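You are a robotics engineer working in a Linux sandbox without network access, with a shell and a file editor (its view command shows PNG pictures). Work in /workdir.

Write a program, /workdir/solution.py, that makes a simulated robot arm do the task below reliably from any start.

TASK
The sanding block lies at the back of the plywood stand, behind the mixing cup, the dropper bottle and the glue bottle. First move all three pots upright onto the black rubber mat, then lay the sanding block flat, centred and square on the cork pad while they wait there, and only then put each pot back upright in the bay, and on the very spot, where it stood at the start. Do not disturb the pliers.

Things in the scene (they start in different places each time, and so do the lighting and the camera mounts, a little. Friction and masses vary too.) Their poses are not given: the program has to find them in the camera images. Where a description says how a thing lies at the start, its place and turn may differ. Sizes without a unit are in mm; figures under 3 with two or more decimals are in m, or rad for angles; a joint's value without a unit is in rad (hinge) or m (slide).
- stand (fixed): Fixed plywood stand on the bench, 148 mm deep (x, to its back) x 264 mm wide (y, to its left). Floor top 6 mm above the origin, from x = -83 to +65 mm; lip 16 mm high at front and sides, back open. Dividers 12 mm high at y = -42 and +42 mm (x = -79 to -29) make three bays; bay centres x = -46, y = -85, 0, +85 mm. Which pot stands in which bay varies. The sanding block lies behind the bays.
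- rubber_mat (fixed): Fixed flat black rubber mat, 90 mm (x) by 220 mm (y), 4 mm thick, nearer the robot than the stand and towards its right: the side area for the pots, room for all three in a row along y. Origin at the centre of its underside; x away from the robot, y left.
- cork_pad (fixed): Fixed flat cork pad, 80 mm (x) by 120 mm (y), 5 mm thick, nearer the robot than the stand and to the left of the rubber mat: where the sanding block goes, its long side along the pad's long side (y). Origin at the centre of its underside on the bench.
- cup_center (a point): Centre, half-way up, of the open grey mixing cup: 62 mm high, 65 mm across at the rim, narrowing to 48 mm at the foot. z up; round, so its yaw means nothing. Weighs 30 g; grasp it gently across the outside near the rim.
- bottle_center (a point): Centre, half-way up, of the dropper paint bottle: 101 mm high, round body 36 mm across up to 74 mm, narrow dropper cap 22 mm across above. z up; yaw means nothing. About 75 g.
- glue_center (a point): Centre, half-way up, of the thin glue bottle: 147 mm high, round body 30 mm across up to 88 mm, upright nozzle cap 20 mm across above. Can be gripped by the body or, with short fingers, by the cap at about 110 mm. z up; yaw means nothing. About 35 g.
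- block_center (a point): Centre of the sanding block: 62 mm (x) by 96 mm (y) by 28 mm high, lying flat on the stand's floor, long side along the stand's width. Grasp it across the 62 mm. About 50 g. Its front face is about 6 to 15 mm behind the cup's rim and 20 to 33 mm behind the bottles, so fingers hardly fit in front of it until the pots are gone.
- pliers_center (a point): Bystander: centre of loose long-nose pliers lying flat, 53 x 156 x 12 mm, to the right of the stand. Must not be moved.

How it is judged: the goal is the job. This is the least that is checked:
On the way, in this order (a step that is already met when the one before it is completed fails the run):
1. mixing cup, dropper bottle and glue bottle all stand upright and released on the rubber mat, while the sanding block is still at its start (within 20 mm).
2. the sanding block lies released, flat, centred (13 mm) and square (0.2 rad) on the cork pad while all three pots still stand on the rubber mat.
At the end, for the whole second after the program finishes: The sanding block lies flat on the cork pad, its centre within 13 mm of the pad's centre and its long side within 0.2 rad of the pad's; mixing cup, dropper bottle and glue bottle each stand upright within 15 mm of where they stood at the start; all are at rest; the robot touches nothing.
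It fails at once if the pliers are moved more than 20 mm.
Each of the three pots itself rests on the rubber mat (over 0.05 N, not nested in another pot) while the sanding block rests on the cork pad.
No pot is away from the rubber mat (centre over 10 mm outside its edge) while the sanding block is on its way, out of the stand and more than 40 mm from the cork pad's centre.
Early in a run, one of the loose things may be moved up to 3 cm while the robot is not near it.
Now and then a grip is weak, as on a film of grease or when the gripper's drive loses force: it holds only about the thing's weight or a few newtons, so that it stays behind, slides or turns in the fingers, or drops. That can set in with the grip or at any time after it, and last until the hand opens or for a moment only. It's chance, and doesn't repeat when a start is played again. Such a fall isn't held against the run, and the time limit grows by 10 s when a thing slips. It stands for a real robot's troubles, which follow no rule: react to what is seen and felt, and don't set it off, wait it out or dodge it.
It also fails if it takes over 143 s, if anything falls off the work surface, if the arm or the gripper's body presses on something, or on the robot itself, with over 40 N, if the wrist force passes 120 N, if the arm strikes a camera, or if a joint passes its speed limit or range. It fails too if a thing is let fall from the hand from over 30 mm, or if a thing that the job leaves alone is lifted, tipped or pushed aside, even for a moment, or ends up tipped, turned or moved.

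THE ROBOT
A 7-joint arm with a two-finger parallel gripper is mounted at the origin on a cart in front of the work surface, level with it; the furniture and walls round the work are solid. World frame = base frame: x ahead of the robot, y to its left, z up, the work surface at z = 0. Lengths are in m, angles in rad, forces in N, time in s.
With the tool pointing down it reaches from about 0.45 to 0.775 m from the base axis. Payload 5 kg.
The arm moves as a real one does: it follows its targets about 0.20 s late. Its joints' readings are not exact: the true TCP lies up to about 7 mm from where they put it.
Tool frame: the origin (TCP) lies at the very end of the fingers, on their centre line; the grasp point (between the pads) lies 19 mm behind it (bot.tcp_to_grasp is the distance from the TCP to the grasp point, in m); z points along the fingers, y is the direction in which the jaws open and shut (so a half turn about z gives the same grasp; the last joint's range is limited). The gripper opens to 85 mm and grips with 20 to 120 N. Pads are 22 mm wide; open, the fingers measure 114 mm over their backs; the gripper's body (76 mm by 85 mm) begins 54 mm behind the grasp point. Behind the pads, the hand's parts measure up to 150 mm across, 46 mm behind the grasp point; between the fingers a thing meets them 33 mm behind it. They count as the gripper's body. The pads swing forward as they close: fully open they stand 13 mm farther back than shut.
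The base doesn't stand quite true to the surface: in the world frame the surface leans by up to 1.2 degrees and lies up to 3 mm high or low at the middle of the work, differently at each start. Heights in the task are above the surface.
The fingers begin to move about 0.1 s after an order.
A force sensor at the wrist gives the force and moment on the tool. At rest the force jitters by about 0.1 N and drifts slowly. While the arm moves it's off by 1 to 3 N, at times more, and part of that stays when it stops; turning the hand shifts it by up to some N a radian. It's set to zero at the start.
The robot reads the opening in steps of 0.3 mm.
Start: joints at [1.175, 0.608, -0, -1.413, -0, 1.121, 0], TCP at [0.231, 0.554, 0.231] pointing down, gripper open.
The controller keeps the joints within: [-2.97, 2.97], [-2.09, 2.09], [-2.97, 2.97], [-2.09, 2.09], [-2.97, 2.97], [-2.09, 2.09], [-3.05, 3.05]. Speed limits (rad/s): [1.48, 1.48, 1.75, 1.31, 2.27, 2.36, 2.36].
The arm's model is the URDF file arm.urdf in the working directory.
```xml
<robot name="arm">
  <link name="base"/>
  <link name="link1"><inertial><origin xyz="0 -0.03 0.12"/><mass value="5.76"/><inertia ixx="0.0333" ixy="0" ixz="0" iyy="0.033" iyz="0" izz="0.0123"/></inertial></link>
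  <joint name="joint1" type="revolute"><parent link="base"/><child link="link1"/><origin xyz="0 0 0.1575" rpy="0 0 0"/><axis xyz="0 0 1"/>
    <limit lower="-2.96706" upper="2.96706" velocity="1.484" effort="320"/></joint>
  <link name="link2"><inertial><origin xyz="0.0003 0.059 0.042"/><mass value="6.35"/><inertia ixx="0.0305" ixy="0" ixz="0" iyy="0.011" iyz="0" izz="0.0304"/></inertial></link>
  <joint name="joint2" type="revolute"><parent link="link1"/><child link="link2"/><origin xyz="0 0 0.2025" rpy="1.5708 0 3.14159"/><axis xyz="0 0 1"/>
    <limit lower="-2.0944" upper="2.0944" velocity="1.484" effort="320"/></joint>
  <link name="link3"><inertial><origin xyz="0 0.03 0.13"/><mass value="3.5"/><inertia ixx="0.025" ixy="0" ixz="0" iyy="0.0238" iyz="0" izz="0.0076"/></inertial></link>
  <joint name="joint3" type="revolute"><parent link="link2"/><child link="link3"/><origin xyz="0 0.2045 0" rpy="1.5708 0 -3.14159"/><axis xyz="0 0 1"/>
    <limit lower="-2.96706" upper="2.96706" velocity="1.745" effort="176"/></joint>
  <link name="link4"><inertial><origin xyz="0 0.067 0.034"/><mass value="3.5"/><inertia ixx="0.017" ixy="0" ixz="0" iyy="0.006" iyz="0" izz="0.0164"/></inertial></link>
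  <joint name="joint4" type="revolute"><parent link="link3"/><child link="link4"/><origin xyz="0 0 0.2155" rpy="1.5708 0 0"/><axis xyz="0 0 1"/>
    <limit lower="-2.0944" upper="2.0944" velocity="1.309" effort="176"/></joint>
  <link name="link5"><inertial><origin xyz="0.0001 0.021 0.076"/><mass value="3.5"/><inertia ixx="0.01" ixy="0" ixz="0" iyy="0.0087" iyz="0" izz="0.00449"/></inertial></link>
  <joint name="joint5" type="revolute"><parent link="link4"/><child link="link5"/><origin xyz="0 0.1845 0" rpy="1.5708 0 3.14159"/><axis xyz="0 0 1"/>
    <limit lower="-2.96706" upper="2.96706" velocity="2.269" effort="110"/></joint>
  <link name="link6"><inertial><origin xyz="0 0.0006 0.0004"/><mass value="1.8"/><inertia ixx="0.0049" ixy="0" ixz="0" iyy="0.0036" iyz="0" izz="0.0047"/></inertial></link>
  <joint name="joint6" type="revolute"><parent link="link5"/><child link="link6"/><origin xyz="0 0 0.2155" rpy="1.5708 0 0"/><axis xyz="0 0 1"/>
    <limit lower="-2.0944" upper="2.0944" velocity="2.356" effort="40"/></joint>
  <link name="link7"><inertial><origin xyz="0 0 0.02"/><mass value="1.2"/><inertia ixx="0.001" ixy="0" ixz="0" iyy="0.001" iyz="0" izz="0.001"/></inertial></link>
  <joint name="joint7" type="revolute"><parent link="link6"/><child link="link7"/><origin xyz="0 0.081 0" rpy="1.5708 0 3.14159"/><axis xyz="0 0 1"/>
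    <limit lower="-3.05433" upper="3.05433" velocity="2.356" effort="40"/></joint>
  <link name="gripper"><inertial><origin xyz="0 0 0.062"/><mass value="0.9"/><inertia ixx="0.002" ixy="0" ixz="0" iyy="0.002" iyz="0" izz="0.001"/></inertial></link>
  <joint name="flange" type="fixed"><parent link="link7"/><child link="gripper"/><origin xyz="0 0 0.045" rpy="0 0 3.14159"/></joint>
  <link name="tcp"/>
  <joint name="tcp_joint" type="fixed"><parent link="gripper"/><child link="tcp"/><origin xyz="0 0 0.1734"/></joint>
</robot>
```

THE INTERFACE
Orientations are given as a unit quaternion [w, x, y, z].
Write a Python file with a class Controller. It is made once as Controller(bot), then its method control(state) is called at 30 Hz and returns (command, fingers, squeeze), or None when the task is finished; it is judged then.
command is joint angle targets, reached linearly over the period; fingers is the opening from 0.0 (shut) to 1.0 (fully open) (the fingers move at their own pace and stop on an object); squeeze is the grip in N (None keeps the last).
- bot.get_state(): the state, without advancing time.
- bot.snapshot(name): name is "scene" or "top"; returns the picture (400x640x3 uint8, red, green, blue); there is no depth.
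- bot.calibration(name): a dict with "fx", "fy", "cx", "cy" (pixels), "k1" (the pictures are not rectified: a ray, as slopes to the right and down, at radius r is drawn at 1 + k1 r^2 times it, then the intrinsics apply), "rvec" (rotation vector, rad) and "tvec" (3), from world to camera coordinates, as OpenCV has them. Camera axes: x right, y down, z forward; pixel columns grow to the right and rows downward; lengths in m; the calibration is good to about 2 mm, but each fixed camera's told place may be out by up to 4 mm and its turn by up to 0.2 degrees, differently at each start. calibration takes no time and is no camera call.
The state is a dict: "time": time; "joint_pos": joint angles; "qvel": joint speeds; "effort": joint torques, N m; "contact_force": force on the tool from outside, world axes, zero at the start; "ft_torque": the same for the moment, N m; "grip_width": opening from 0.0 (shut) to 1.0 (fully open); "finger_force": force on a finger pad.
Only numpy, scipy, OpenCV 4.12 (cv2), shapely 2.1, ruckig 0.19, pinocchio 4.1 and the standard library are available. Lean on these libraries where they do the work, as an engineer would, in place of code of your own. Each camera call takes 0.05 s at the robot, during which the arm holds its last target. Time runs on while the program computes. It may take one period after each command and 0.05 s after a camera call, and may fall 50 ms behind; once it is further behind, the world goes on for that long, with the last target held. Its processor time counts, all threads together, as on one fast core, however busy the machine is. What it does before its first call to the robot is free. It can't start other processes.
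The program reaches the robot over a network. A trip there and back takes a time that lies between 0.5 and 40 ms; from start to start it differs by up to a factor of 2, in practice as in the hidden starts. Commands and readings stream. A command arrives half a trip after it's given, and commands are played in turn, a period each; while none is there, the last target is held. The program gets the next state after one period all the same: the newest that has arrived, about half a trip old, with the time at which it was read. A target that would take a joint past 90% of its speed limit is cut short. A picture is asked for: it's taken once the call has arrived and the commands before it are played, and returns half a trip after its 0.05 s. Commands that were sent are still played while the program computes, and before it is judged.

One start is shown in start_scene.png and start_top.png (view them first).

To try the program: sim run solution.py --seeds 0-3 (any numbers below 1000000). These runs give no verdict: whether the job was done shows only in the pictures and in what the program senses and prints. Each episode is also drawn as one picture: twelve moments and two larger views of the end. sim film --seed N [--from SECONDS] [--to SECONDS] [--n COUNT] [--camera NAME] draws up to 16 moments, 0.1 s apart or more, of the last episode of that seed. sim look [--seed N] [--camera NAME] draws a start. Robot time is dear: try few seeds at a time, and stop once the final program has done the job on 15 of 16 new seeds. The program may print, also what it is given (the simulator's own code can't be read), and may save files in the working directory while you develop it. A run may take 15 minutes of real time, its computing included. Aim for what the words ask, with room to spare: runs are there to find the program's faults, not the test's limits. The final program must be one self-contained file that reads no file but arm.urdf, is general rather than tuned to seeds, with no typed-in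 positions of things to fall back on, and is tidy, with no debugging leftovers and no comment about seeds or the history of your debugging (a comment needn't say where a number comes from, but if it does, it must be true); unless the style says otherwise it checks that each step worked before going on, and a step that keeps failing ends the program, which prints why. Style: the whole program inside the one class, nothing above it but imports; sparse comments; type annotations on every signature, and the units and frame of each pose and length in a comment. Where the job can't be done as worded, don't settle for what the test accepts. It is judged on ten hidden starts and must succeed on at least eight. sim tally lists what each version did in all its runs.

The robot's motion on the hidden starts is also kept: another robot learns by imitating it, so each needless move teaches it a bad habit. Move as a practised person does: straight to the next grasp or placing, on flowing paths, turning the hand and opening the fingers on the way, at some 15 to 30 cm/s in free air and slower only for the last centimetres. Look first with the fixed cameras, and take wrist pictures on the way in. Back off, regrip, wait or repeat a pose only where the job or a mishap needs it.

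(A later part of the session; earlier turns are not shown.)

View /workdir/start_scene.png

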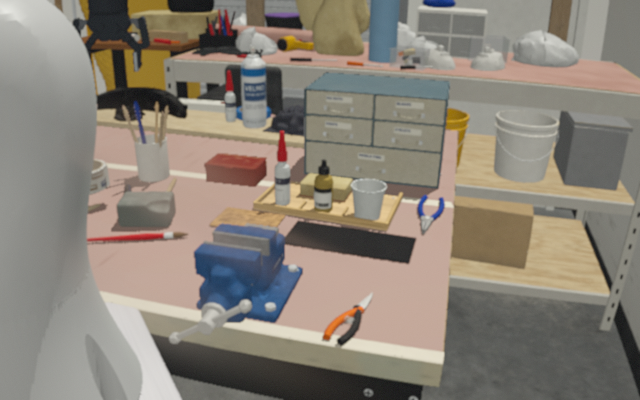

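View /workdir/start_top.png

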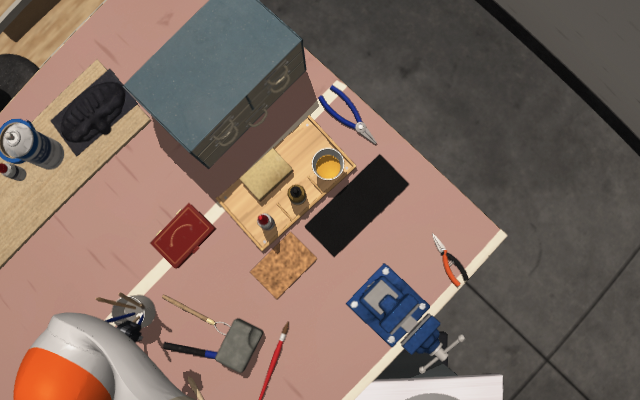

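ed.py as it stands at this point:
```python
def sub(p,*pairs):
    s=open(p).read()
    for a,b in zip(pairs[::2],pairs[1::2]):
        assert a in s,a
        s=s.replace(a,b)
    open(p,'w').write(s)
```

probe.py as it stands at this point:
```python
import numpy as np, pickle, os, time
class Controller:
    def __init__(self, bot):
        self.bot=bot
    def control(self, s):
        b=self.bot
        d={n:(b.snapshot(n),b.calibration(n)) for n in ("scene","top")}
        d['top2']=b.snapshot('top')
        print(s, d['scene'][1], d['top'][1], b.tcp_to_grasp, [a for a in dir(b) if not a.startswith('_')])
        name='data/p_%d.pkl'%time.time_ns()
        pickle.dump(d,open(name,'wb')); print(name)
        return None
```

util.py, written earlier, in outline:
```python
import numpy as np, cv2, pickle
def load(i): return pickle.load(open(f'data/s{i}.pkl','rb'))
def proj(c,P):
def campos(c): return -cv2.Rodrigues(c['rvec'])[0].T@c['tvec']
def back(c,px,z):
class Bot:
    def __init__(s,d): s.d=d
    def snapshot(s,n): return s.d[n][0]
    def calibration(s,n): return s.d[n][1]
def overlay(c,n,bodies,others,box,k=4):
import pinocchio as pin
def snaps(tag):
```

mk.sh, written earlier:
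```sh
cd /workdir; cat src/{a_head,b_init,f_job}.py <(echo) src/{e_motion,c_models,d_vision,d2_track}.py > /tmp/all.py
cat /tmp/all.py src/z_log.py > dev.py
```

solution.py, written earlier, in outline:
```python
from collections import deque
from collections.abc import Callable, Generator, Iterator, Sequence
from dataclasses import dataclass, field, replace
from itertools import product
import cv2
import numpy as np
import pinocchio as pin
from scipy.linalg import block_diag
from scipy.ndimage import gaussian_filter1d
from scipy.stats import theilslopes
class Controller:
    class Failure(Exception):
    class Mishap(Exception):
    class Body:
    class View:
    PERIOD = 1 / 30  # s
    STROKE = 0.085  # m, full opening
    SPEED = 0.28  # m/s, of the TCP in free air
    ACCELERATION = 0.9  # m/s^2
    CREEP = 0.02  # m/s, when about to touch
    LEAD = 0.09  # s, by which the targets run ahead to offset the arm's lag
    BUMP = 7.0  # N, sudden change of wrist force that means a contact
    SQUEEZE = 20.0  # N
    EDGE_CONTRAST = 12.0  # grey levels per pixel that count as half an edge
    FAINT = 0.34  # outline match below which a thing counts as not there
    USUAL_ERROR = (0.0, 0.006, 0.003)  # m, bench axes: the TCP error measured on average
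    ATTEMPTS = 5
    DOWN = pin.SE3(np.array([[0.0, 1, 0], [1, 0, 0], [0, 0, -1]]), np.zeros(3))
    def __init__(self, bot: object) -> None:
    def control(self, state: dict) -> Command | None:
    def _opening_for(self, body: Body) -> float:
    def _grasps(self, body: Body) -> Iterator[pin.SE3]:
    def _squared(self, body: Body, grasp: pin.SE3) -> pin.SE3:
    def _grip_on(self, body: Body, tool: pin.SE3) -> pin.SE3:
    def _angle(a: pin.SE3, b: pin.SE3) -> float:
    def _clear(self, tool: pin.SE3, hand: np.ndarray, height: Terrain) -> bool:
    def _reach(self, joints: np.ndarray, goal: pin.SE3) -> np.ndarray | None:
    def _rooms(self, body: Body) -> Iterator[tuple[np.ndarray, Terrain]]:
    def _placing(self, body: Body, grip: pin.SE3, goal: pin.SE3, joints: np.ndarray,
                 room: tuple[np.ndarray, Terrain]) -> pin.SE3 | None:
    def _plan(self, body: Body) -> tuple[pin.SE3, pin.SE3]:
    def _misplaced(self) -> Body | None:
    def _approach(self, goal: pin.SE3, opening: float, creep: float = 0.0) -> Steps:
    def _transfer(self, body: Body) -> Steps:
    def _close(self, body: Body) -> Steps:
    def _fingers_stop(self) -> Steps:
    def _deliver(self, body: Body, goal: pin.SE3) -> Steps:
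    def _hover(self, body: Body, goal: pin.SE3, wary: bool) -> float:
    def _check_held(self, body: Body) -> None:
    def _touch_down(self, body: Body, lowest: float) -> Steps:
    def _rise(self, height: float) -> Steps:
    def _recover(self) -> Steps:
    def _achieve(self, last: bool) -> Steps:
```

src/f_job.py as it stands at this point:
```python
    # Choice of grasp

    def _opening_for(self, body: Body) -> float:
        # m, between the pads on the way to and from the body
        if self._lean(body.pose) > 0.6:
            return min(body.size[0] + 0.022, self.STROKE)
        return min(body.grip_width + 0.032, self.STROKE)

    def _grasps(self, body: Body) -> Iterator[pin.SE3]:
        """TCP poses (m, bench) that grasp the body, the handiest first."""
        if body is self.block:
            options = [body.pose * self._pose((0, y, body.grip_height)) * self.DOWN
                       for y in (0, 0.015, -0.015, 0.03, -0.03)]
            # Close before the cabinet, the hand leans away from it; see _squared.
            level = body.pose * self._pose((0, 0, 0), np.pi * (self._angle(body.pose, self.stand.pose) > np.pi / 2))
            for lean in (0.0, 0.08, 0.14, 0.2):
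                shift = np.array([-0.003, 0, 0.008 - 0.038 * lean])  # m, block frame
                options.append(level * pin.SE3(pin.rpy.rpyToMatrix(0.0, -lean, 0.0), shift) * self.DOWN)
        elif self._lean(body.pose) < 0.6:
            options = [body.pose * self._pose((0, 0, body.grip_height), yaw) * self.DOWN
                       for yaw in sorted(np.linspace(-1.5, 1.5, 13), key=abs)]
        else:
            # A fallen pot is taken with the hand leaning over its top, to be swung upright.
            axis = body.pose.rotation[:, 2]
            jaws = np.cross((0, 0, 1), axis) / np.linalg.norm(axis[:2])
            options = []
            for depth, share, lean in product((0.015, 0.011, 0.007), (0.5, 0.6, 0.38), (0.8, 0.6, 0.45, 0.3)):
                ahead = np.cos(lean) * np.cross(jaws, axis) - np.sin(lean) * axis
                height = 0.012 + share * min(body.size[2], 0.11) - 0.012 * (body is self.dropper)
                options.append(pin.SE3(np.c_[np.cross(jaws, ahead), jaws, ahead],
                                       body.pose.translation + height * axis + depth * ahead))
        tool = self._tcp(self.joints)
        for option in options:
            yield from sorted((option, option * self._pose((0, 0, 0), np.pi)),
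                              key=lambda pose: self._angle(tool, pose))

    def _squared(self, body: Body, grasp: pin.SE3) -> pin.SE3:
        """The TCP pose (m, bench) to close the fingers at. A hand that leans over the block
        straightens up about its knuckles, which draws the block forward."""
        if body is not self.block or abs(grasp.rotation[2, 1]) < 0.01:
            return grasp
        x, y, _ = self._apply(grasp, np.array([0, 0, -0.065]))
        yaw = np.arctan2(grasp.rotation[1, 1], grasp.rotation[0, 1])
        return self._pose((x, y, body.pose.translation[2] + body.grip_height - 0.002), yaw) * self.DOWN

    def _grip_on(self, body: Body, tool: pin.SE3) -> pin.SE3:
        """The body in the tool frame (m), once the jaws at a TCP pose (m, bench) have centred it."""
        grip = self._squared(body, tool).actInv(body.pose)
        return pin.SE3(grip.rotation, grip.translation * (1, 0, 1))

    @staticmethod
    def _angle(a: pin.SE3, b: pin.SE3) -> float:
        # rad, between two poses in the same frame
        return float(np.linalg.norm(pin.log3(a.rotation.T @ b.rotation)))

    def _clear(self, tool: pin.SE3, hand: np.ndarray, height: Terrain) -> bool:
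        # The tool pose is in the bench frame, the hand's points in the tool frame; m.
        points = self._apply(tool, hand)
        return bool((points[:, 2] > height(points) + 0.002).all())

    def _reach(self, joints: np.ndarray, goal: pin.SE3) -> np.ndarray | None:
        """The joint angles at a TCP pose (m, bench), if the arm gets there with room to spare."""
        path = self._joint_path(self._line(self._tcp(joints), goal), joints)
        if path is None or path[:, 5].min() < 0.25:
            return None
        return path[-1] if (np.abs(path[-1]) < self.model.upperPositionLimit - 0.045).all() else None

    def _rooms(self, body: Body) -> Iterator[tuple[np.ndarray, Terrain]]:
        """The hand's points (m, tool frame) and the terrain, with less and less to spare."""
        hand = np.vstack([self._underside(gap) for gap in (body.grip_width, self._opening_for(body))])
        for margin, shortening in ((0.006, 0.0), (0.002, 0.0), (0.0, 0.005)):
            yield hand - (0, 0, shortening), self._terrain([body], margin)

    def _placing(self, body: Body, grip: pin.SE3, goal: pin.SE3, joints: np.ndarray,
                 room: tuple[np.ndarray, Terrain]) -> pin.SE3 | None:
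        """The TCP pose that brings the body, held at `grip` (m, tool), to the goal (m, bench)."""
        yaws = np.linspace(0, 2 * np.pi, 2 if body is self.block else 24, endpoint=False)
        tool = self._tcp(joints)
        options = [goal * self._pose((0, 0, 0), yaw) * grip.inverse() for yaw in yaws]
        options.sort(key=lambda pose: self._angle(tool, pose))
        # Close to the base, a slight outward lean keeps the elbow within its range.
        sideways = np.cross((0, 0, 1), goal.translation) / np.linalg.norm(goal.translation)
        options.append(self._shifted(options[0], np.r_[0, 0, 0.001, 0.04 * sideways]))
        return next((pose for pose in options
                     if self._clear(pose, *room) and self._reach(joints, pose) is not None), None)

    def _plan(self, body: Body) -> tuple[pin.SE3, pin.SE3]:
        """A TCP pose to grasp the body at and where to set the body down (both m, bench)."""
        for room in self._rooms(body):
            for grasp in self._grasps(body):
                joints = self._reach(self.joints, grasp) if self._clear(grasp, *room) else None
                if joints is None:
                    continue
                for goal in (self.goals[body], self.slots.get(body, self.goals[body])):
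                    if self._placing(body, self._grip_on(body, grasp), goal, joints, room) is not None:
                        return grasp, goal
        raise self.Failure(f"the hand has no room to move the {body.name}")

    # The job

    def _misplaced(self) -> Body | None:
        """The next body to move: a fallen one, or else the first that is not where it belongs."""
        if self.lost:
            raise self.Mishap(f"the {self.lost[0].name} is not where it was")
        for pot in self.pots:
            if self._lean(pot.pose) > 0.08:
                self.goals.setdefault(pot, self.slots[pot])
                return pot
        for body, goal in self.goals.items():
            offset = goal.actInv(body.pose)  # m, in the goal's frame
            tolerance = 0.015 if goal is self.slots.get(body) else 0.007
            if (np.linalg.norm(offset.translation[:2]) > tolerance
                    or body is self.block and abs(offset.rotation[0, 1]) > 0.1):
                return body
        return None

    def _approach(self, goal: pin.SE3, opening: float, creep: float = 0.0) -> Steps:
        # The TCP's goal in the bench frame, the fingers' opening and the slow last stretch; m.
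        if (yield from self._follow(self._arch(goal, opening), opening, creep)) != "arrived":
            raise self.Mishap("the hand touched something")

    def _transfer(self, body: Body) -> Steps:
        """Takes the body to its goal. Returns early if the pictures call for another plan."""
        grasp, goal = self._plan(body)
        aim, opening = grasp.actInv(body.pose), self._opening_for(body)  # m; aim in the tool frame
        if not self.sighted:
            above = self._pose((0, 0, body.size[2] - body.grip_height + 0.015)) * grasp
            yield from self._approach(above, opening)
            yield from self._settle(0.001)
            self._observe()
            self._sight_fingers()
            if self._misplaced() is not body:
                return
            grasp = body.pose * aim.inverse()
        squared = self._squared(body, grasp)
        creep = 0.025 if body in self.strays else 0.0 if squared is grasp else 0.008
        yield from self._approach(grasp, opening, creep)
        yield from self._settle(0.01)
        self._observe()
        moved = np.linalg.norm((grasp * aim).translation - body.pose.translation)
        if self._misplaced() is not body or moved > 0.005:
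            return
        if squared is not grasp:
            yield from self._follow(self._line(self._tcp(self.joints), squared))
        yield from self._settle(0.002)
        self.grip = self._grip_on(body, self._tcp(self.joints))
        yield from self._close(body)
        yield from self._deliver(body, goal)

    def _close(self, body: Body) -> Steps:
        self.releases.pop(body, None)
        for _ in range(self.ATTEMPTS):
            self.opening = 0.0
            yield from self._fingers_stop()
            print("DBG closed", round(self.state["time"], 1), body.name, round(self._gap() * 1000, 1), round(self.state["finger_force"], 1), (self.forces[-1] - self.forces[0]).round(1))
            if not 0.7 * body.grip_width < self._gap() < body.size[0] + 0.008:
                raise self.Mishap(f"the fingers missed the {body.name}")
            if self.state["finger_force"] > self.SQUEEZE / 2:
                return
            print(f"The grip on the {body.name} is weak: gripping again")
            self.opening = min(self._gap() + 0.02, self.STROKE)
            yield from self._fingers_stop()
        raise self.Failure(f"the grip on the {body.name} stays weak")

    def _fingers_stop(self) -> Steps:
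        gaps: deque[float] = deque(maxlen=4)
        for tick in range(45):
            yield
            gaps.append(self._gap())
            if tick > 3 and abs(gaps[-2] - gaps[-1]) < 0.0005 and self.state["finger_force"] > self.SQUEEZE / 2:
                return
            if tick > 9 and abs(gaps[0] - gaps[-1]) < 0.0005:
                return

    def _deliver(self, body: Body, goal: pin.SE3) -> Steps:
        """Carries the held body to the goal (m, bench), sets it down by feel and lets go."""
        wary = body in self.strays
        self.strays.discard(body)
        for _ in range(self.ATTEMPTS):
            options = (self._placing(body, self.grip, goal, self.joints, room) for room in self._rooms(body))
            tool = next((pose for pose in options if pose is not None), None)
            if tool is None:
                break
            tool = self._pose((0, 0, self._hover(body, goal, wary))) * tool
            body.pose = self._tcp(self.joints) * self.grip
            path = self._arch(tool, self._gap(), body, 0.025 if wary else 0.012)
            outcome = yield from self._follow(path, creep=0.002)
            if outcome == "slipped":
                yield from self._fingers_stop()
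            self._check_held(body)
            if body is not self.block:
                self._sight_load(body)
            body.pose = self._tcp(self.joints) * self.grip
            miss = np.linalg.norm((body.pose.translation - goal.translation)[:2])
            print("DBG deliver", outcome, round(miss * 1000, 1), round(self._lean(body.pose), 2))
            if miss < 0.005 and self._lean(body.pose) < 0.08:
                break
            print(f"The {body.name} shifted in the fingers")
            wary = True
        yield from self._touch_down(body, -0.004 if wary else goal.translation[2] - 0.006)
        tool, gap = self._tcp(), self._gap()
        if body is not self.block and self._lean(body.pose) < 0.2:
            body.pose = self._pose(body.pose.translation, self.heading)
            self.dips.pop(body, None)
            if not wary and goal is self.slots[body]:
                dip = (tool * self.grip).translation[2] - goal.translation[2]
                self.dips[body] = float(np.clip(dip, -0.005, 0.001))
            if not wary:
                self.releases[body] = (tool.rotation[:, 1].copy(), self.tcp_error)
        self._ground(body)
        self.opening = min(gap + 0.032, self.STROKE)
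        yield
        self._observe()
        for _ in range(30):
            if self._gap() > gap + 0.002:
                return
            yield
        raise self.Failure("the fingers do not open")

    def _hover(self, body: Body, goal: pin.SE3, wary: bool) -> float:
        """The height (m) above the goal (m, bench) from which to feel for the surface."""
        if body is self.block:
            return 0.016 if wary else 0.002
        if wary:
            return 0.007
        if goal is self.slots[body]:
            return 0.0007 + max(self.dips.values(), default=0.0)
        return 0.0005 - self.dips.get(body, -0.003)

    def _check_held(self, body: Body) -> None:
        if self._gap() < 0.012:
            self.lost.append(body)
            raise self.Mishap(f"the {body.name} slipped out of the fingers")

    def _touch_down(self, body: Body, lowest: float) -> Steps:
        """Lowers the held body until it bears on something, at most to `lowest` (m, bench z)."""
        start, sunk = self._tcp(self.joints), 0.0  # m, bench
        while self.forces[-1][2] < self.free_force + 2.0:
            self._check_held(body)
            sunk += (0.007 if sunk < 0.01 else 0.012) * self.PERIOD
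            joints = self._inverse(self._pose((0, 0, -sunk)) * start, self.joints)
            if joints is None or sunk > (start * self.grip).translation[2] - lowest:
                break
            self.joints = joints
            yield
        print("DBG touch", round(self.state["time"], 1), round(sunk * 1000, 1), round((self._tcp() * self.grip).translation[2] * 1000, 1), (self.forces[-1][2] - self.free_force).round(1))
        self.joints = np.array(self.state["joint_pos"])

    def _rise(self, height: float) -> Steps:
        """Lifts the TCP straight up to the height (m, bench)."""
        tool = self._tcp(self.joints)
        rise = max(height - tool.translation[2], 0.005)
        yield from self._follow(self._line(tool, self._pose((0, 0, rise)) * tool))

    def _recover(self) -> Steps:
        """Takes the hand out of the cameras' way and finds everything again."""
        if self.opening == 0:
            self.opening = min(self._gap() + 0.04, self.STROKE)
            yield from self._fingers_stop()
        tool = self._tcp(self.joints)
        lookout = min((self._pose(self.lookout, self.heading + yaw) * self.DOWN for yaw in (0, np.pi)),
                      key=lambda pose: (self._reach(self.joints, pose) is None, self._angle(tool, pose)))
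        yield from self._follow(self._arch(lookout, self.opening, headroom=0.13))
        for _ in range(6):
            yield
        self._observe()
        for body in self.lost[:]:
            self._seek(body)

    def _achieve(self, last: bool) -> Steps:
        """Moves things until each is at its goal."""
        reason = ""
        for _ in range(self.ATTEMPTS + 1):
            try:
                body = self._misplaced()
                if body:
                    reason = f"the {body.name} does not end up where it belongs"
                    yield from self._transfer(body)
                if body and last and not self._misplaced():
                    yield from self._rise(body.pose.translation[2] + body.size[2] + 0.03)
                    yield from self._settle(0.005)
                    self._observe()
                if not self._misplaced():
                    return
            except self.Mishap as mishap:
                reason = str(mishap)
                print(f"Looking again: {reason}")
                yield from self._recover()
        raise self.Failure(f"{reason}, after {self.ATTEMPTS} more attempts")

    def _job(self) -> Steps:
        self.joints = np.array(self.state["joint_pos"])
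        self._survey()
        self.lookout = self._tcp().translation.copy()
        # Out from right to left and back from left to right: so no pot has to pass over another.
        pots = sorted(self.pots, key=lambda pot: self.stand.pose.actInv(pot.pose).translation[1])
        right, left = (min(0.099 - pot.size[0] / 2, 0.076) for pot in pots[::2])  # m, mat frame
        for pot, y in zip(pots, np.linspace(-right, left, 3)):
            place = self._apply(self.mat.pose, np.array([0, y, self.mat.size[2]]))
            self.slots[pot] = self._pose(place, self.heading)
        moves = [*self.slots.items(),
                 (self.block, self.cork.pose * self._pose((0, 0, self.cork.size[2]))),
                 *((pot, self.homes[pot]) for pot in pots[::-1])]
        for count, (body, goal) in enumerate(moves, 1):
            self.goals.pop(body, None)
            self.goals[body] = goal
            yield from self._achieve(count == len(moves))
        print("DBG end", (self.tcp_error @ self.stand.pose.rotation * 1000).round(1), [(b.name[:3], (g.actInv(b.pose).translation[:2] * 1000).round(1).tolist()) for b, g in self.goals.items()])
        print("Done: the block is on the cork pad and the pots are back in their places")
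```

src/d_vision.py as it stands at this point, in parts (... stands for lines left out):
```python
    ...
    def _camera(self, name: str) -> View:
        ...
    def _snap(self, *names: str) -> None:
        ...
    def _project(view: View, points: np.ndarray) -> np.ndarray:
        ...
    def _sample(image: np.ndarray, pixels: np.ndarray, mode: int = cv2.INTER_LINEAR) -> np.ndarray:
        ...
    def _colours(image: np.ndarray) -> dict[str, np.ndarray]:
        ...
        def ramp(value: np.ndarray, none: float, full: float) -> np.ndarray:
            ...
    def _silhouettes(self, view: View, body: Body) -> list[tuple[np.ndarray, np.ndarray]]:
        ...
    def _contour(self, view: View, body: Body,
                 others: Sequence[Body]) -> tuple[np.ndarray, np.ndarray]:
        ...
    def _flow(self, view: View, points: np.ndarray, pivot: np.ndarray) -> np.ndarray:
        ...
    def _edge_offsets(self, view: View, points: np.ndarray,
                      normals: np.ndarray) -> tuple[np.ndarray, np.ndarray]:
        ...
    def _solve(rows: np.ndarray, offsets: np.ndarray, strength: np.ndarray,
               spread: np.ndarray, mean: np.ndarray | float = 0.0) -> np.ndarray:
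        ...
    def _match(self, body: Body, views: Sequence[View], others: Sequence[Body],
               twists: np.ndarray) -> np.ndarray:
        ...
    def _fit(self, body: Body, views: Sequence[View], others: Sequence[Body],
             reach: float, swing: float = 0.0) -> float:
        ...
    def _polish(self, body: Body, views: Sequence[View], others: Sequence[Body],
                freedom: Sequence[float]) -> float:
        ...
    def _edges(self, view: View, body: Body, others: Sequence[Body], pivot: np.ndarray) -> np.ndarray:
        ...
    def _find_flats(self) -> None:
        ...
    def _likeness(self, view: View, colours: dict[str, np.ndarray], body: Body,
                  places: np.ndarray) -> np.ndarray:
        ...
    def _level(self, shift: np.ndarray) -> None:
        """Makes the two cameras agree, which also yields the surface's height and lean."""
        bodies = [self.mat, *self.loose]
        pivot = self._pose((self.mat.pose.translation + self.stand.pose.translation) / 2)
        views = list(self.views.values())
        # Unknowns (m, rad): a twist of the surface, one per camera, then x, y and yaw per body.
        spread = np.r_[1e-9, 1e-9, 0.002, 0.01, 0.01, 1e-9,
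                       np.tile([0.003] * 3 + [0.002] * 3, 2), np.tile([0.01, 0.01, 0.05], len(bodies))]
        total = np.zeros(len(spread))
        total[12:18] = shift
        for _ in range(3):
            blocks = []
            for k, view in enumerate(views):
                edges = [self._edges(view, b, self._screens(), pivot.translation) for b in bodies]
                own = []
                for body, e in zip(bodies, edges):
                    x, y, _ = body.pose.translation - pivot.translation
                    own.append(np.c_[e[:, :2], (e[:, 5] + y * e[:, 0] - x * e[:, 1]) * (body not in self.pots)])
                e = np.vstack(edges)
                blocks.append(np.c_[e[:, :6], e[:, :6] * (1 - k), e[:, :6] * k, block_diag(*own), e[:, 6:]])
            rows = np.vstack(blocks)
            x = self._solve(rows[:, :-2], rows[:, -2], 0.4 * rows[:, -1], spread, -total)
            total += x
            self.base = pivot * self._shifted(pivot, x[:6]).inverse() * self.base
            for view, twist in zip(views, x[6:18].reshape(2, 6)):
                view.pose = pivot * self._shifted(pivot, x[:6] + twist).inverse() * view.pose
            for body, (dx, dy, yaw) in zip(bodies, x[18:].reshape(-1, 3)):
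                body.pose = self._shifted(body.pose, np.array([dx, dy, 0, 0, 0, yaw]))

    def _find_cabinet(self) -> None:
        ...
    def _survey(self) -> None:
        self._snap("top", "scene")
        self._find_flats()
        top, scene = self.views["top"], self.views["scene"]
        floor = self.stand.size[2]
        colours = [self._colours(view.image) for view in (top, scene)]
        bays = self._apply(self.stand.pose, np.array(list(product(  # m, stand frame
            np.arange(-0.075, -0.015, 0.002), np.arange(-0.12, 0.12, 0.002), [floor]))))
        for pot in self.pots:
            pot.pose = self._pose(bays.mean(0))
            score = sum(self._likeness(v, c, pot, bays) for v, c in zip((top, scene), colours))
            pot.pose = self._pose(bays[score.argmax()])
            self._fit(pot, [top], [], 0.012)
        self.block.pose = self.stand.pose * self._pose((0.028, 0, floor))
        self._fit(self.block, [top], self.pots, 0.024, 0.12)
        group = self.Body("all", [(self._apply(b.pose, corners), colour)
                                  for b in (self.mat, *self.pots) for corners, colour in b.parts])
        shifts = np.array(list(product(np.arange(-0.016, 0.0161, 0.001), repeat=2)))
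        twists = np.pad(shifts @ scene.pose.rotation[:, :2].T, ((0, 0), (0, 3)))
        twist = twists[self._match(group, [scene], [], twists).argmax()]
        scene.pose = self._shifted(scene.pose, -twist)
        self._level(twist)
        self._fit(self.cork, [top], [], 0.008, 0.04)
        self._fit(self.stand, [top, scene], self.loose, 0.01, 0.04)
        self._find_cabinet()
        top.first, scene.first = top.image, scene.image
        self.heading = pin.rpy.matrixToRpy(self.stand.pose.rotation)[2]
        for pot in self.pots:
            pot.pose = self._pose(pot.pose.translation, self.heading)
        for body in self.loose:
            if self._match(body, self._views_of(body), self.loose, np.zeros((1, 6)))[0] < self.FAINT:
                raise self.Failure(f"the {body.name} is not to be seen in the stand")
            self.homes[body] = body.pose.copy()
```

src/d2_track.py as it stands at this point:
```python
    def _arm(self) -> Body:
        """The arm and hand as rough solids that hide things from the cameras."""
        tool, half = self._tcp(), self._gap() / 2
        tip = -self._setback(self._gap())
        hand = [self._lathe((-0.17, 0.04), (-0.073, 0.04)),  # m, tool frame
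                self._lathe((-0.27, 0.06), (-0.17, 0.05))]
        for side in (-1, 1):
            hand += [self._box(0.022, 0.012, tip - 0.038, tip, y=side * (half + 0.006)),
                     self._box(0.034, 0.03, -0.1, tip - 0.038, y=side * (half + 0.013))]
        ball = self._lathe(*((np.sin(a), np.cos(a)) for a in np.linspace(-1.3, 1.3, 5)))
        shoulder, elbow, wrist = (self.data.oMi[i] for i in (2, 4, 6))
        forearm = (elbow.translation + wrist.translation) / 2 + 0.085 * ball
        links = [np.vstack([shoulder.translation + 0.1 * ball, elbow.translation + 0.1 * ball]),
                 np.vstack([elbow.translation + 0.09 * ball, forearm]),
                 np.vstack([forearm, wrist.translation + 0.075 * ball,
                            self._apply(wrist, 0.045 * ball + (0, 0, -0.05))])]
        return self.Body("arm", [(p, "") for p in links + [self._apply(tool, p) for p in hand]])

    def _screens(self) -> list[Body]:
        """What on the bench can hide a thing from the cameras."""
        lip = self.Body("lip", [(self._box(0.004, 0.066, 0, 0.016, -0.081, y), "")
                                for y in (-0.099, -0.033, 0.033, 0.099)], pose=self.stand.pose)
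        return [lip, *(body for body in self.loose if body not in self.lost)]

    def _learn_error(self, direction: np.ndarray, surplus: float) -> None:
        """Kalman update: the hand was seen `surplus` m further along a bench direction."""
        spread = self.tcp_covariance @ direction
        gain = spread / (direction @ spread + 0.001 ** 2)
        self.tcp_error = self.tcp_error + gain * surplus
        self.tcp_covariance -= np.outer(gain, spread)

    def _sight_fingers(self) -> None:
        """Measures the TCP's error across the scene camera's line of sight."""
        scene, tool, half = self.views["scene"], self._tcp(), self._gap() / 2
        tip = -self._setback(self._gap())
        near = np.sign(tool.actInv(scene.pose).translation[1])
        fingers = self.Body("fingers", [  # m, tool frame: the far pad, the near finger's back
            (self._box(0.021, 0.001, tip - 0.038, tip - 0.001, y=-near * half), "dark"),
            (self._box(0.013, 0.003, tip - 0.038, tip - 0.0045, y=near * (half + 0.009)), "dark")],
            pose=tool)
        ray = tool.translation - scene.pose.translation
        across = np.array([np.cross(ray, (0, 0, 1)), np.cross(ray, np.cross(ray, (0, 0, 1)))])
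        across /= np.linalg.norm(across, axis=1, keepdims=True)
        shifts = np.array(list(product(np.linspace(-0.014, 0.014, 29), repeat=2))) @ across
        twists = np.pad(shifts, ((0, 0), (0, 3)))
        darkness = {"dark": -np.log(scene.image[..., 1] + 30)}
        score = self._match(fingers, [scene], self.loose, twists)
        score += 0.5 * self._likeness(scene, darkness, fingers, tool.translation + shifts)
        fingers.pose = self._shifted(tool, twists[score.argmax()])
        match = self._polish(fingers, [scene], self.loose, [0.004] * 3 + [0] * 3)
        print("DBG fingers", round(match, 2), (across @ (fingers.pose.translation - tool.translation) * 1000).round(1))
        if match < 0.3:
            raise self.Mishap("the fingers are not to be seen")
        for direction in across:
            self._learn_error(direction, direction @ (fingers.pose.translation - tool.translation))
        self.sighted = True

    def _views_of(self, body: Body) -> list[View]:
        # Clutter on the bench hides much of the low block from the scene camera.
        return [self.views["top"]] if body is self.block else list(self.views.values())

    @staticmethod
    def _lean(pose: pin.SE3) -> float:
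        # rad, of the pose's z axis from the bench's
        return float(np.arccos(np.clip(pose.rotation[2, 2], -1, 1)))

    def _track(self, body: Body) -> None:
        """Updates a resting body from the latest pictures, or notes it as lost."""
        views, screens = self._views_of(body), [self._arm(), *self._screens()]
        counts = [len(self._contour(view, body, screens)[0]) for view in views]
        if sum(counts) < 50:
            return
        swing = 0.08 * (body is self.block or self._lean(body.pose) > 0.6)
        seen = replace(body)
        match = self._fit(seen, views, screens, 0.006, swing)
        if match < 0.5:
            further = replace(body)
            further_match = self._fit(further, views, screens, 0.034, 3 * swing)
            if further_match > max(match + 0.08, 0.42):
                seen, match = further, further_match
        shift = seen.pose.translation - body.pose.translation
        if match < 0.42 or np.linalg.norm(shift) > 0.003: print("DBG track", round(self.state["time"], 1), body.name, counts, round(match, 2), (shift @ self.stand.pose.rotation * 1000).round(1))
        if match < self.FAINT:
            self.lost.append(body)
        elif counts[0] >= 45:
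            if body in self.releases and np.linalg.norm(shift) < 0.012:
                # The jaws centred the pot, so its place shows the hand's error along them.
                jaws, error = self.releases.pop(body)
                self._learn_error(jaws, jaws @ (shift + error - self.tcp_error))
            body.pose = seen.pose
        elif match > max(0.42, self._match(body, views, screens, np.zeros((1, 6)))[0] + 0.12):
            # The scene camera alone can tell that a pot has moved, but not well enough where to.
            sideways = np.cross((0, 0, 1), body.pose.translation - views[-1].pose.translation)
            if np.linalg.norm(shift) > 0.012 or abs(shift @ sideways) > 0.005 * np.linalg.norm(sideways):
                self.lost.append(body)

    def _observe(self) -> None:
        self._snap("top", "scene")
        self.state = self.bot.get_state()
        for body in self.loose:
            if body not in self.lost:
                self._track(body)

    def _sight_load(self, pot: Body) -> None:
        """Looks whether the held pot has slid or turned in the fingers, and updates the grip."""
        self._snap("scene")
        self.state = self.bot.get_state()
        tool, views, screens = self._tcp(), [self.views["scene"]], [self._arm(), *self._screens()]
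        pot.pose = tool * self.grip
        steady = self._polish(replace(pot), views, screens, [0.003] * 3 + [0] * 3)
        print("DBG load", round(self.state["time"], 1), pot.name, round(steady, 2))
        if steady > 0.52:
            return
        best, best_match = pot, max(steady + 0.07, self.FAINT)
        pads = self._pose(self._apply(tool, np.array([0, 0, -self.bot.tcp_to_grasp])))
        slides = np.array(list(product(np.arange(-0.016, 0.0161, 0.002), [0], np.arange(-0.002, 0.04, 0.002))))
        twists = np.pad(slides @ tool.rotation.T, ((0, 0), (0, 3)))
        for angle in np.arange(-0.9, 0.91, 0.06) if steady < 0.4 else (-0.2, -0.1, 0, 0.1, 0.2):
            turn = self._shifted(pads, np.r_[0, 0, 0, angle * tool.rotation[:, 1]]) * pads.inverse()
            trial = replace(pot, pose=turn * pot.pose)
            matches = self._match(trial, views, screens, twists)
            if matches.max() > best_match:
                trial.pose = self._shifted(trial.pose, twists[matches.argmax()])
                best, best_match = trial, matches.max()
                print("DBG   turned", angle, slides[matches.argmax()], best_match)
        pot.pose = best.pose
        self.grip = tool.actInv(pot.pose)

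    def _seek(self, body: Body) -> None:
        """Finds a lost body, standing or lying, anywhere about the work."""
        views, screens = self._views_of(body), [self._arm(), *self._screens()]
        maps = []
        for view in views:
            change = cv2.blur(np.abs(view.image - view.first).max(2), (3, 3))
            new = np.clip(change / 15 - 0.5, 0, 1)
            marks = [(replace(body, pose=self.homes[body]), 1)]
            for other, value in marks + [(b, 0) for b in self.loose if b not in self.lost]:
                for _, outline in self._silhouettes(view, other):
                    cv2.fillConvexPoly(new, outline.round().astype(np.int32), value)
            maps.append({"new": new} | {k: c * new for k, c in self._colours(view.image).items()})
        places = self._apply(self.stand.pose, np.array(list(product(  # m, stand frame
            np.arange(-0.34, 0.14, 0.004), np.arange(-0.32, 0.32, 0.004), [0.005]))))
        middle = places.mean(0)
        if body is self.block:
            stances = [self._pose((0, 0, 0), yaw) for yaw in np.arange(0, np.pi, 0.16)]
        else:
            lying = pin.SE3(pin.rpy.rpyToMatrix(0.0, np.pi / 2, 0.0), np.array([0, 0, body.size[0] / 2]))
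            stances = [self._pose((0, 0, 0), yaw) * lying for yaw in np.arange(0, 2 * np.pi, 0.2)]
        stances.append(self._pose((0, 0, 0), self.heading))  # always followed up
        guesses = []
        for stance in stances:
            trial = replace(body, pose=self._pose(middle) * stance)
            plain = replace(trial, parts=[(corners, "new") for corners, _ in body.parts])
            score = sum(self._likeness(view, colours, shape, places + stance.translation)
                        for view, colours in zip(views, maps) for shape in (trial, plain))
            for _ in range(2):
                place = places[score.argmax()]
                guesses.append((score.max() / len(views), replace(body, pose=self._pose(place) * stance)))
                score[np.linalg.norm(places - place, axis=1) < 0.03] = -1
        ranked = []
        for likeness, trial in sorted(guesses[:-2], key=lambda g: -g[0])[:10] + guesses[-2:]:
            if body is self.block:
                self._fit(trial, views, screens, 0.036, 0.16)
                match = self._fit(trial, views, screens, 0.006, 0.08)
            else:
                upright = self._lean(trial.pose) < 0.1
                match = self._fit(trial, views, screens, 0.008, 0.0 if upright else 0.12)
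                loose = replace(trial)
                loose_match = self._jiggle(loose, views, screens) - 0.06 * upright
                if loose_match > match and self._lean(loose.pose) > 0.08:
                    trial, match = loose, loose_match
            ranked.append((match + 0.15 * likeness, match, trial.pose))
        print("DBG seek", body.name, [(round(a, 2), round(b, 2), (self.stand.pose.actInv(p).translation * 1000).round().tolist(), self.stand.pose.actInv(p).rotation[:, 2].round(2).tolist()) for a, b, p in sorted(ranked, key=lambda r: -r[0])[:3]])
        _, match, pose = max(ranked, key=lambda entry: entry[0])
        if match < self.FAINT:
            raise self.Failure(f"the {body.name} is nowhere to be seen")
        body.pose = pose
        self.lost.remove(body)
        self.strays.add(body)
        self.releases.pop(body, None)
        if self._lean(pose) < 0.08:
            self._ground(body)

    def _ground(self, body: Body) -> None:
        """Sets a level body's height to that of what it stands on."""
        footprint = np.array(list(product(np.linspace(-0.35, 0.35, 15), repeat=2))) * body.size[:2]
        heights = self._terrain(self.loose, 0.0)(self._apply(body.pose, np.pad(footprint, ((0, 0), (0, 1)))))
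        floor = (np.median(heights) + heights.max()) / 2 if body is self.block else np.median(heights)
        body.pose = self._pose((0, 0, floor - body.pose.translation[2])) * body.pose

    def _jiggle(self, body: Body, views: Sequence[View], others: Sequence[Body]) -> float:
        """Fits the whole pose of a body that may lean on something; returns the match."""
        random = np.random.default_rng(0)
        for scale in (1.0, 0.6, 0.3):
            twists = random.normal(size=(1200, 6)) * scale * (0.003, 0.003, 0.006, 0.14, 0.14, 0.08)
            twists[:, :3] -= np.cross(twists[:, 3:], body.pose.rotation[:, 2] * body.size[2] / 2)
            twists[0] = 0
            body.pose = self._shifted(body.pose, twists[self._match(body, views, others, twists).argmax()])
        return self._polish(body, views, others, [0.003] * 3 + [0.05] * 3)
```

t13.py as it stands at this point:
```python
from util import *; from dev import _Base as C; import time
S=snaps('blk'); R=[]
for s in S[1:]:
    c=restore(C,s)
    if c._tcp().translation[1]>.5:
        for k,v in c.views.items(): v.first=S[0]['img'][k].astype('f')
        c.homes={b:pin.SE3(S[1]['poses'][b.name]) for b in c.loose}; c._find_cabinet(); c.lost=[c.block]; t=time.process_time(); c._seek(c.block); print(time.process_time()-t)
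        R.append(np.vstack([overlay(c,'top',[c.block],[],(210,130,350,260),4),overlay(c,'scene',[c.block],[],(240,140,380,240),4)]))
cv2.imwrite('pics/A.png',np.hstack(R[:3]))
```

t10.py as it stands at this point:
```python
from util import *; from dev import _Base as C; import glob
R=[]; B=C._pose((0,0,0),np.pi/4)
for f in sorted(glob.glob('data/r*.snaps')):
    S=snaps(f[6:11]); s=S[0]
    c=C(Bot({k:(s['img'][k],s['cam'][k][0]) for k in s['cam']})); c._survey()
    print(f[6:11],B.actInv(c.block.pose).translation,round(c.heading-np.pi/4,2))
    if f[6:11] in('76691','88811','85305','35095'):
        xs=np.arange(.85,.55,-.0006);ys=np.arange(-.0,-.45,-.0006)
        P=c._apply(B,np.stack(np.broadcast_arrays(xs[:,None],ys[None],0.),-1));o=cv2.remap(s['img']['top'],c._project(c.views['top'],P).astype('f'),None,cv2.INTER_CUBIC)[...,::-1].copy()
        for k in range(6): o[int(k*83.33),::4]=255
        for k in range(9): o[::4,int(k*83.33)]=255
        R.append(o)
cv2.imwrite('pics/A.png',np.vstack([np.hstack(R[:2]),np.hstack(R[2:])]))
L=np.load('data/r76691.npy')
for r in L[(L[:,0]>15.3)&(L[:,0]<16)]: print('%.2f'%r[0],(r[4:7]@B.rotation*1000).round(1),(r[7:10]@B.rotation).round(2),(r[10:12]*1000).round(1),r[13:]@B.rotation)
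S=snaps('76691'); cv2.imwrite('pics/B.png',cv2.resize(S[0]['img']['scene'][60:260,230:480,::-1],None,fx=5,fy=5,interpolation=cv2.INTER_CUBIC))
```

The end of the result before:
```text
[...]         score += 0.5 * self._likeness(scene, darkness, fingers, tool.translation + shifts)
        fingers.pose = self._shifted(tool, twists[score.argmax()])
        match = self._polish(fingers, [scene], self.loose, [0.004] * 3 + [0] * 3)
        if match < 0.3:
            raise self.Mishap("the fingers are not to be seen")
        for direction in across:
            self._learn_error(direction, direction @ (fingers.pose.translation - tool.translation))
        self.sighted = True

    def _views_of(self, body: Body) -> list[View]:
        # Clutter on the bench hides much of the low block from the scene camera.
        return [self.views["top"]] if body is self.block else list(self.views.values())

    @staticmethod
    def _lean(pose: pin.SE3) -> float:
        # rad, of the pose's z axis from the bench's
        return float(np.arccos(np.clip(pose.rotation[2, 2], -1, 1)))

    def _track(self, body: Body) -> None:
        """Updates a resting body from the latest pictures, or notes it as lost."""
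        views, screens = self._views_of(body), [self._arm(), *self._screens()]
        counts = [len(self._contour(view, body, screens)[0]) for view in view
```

```bash
cd /workdir; python3 - <<'E'
from ed import sub
sub('src/f_job.py','''            level = body.pose * self._pose((0, 0, 0), np.pi * (self._angle(body.pose, self.stand.pose) > np.pi / 2))
''','''            backwards = self._angle(body.pose, self.stand.pose) > np.pi / 2
            level = body.pose * self._pose((0, 0, 0), np.pi * backwards)
''','''            if tick > 3 and abs(gaps[-2] - gaps[-1]) < 0.0005 and self.state["finger_force"] > self.SQUEEZE / 2:
''','''            firm = self.state["finger_force"] > self.SQUEEZE / 2
            if tick > 3 and firm and abs(gaps[-2] - gaps[-1]) < 0.0005:
''','''            options = []
            for depth, share, lean in product((0.015, 0.011, 0.007), (0.5, 0.6, 0.38), (0.8, 0.6, 0.45, 0.3)):
''','''            waist = {self.cup: 0.043, self.dropper: 0.05, self.glue: 0.067}[body]  # m, up its axis
            heights = (waist, waist + 0.009, waist - 0.012)
            depths = (0.015, 0.011, 0.007)  # m, of the TCP past the axis
            options = []
            for depth, height, lean in product(depths, heights, (0.8, 0.6, 0.45, 0.3)):
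''','''                height = 0.012 + share * min(body.size[2], 0.11) - 0.012 * (body is self.dropper)
''','','right: so no pot','right, so that no pot')
sub('src/e_motion.py','        faces = [','        # Each face: half width along x, nearest and farthest |y|, z.\n        faces = [')
sub('src/d_vision.py','''                    own.append(np.c_[e[:, :2], (e[:, 5] + y * e[:, 0] - x * e[:, 1]) * (body not in self.pots)])
''','''                    spin = e[:, 5] + y * e[:, 0] - x * e[:, 1]
                    own.append(np.c_[e[:, :2], spin * (body not in self.pots)])
''','self.pots, 0.024, 0.12','self.pots, 0.028, 0.12','''the surface's height and lean."""''','''the surface's height and lean.
        `shift` is the twist (m, rad; bench axes) already taken off the scene camera's pose."""''',
'self._pose((0.028, 0, floor))\n','self._pose((0.028, 0, floor))  # m, search centre\n')
sub('src/d2_track.py','''        slides = np.array(list(product(np.arange(-0.016, 0.0161, 0.002), [0], np.arange(-0.002, 0.04, 0.002))))''','''        slides = np.array(list(product(  # m, tool frame
            np.arange(-0.016, 0.0161, 0.002), [0], np.arange(-0.002, 0.04, 0.002))))''')
E
bash mk.sh; sed -i '/print(s/d; /top2/d' probe.py; sim run probe.py --seeds 100-139 | tail -1
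cat > t14.py <<'E'
from util import *; from solution import Controller as C; import glob
B=C._pose((0,0,0),np.pi/4); st=snaps('76691')[0]['state']; R=[]
for f in sorted(glob.glob('data/p_*.pkl')):
    c=C(Bot(pickle.load(open(f,'rb')))); c.state=dict(st); H=[]
    def ach(last):
        b=c._misplaced()
        if not H: R.append(overlay(c,'top',[c.stand,c.mat,c.cork,*c.loose],c.loose,(200,95,440,315),2)); H.append([round(float(c._match(x,c._views_of(x),c.loose,np.zeros((1,6)))[0]),2) for x in c.loose])
        g,goal=c._plan(b); op=c._opening_for(b); c.joints=c._schedule(c._arch(g,op),0)[-1]; c.joints=c._inverse(c._squared(b,g),c.joints); c.grip=c._grip_on(b,g); c.state['grip_width']=b.grip_width/.085
        t=next(p for p in (c._placing(b,c.grip,goal,c.joints,r) for r in c._rooms(b)) if p is not None); P=c._arch(t,b.grip_width,b); c.joints=c._schedule(P,0)[-1]
        H.append(round((max(p.translation[2] for p in P)-g.translation[2])*1000)); b.pose=goal; c.state['grip_width']=op/.085
        if c._angle(g,c._pose((0,0,0),c.heading)*c.DOWN)>.09: H.append('turn%.2f'%c._angle(g,c._pose((0,0,0),c.heading)*c.DOWN))
        yield
    c._achieve=ach
    try:
        j=c._job()
        for _ in range(7): next(j)
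    except C.Failure as e: print('FAIL',e)
    print(np.concatenate([c.stand.pose.actInv(p).translation[:2]*1000 for p in [*c.homes.values(),c.cork.pose,c.mat.pose]]).round().astype(int),c._apply(B.inverse(),c.cabinet)[[0,2],0].round(3),H)
cv2.imwrite('pics/A.png',np.vstack([np.hstack(R[i:i+5]) for i in range(0,20,5)])); cv2.imwrite('pics/B.png',np.vstack([np.hstack(R[i:i+5]) for i in range(20,len(R)-4,5)]))
E
OMP_NUM_THREADS=1 python3 t14.py
```

```text
40 run
[ -50   -3  -49  -88  -49   89   26  -12 -131  122 -144  -97] [0.73  0.731] [[0.61, 0.71, 0.68, 0.59], 26, 29, 26, 35, 28, 31, 28]
[ -49   -2  -47  -87  -49   86   27  -16 -130  119 -145  -87] [0.731 0.729] [[0.54, 0.66, 0.63, 0.49], 26, 29, 26, 33, 28, 31, 28]
[ -48   -3  -49   80  -49  -89   27    4 -132  116 -148  -77] [0.728 0.726] [[0.63, 0.72, 0.7, 0.62], 26, 29, 28, 29, 43, 31, 28]
[ -50   85  -47   -1  -47  -83   28    9 -134  116 -143  -83] [0.722 0.726] [[0.62, 0.67, 0.67, 0.59], 26, 28, 28, 26, 43, 30, 28]
[ -49   84  -48  -90  -49   -5   26  -17 -133  127 -147  -82] [0.723 0.727] [[0.59, 0.69, 0.65, 0.53], 26, 26, 28, 33, 30, 28, 28]
[ -57  -83  -53   87  -54    4   21    4 -139  119 -149  -91] [0.719 0.725] [[0.52, 0.69, 0.65, 0.52], 26, 26, 26, 34, 28, 28, 28]
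[ -49  -86  -48   -4  -50   80   28   11 -136  127 -145 -102] [0.725 0.73 ] [[0.65, 0.68, 0.67, 0.59], 28, 28, 26, 26, 28, 30, 30]
[ -46  -85  -48   85  -47    0   29   -5 -133  120 -144  -95] [0.731 0.738] [[0.62, 0.71, 0.68, 0.54], 28, 27, 28, 33, 30, 29, 30]
[ -51   -2  -50  -84  -50   84   31   16 -136  126 -148  -98] [0.725 0.723] [[0.55, 0.7, 0.66, 0.51], 26, 29, 26, 26, 28, 31, 28]
[ -48  -84  -49    1  -50   86   26    2 -135  122 -149  -75] [0.722 0.722] [[0.57, 0.61, 0.64, 0.48], 28, 28, 26, 32, 'turn0.14', 28, 30, 30]
[ -48   -3  -48   84  -48  -87   26   18 -134  134 -146  -94] [0.723 0.722] [[0.58, 0.69, 0.7, 0.57], 26, 29, 28, 29, 30, 31, 28]
[ -48    0  -48  -85  -49   85   27   -9 -135  119 -145  -96] [0.726 0.729] [[0.59, 0.65, 0.65, 0.54], 26, 28, 26, 33, 28, 30, 28]
[ -50  -82  -46   92  -49    6   26    5 -134  132 -148  -82] [0.731 0.729] [[0.59, 0.65, 0.65, 0.53], 26, 28, 28, 29, 30, 30, 28]
[ -48  -87  -46    3  -47   84   29    5 -134  130 -146  -71] [0.731 0.73 ] [[0.64, 0.68, 0.66, 0.6], 28, 28, 27, 26, 29, 30, 30]
[ -47   -2  -46   84  -48  -82   27  -19 -128  117 -145  -79] [0.722 0.722] [[0.59, 0.68, 0.68, 0.64], 26, 28, 28, 31, 45, 30, 28]
[ -48   85  -45    5  -47  -83   27  -18 -133  124 -147  -95] [0.725 0.727] [[0.59, 0.69, 0.7, 0.58], 26, 28, 29, 33, 31, 30, 28]
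[ -49   86  -48  -87  -48   -1   25   -9 -135  120 -147  -86] [0.727 0.731] [[0.58, 0.7, 0.66, 0.56], 26, 26, 28, 31, 30, 28, 28]
[ -52   87  -50   -2  -49  -88   28    7 -134  134 -145 -100] [0.73 0.73] [[0.6, 0.71, 0.7, 0.61], 26, 26, 28, 29, 30, 28, 28]
[ -50  -91  -52   -4  -53   85   22  -22 -138  123 -150  -94] [0.725 0.728] [[0.57, 0.63, 0.62, 0.63], 26, 26, 26, 31, 28, 28, 28]
[ -48  -82  -49    3  -50   87   26    5 -134  133 -146  -98] [0.721 0.725] [[0.59, 0.67, 0.67, 0.52], 28, 28, 26, 29, 28, 30, 30]
[ -50  -86  -49   84  -48   -2   27    5 -131  127 -146  -84] [0.725 0.722] [[0.66, 0.72, 0.67, 0.59], 28, 28, 28, 26, 30, 30, 30]
[ -50    0  -47  -84  -48   83   28   -8 -132  133 -143  -86] [0.723 0.727] [[0.61, 0.67, 0.65, 0.55], 26, 28, 28, 31, 30, 30, 28]
[ -48    2  -49  -82  -48   88   26   10 -136  117 -146  -73] [0.722 0.723] [[0.6, 0.66, 0.63, 0.56], 26, 28, 28, 32, 'turn0.14', 30, 30, 28]
[ -50  -87  -47   -1  -48   84   25   -1 -132  133 -149  -77] [0.733 0.732] [[0.57, 0.63, 0.62, 0.57], 28, 28, 28, 34, 'turn0.21', 30, 30, 30]
[ -48  -86  -49   84  -50    1   27  -15 -135  120 -145  -74] [0.728 0.733] [[0.61, 0.72, 0.68, 0.63], 27, 26, 28, 33, 30, 28, 29]
[ -51  -88  -49   87  -50   -3   25   10 -135  116 -149  -78] [0.724 0.728] [[0.64, 0.68, 0.66, 0.51], 27, 26, 26, 26, 42, 28, 29]
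[ -51   88  -49    5  -49  -79   27    1 -134  118 -148  -94] [0.729 0.729] [[0.56, 0.67, 0.68, 0.52], 26, 28, 28, 26, 44, 30, 28]
[ -49   -1  -50  -84  -48   85   27  -12 -135  114 -147  -84] [0.727 0.728] [[0.54, 0.68, 0.62, 0.52], 26, 28, 26, 31, 28, 30, 28]
[ -49  -80  -51    0  -52   89   21    6 -137  124 -153  -80] [0.725 0.728] [[0.63, 0.66, 0.65, 0.59], 28, 26, 26, 26, 28, 28, 30]
[ -50   83  -48   -5  -49  -89   27  -23 -131  116 -145  -82] [0.724 0.725] [[0.61, 0.65, 0.66, 0.53], 26, 28, 29, 33, 43, 30, 28]
[ -49  -88  -47   83  -46   -3   27   12 -133  132 -148  -72] [0.727 0.726] [[0.62, 0.69, 0.68, 0.53], 27, 27, 28, 29, 30, 29, 29]
[ -49   81  -50  -89  -50   -4   25  -19 -133  109 -145  -91] [0.729 0.729] [[0.59, 0.69, 0.66, 0.65], 26, 26, 29, 35, 42, 28, 28]
[ -46  -84  -50   89  -48   -1   26   -1 -132  119 -144  -83] [0.727 0.728] [[0.61, 0.62, 0.64, 0.49], 28, 28, 26, 32, 'turn0.14', 44, 30, 30]
[ -47  -83  -48   -1  -50   87   26  -14 -135  125 -146  -93] [0.735 0.727] [[0.54, 0.66, 0.65, 0.59], 28, 28, 26, 33, 28, 30, 30]
[ -51   93  -46    6  -48  -80   28   25 -130  132 -147  -90] [0.727 0.729] [[0.55, 0.61, 0.64, 0.54], 26, 28, 28, 29, 30, 30, 28]
[ -49   83  -50   -1  -50  -88   25   17 -136  121 -148  -77] [0.727 0.718] [[0.57, 0.66, 0.66, 0.66], 26, 28, 29, 26, 31, 30, 28]
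[ -47   88  -45  -80  -46    2   28  -15 -134  127 -144  -84] [0.727 0.723] [[0.62, 0.71, 0.69, 0.63], 26, 27, 28, 31, 30, 29, 28]
[ -53   85  -53  -83  -52   -1   22    9 -137  134 -150  -83] [0.733 0.73 ] [[0.52, 0.73, 0.68, 0.53], 26, 26, 28, 26, 30, 28, 28]
[ -45  -82  -49   85  -48    3   28   16 -136  127 -143  -83] [0.725 0.725] [[0.57, 0.64, 0.64, 0.5], 28, 28, 28, 26, 30, 30, 30]
[ -50  -80  -48    7  -50   92   27  -15 -131  134 -143  -94] [0.726 0.727] [[0.59, 0.69, 0.66, 0.55], 28, 28, 28, 33, 30, 30, 30]
```

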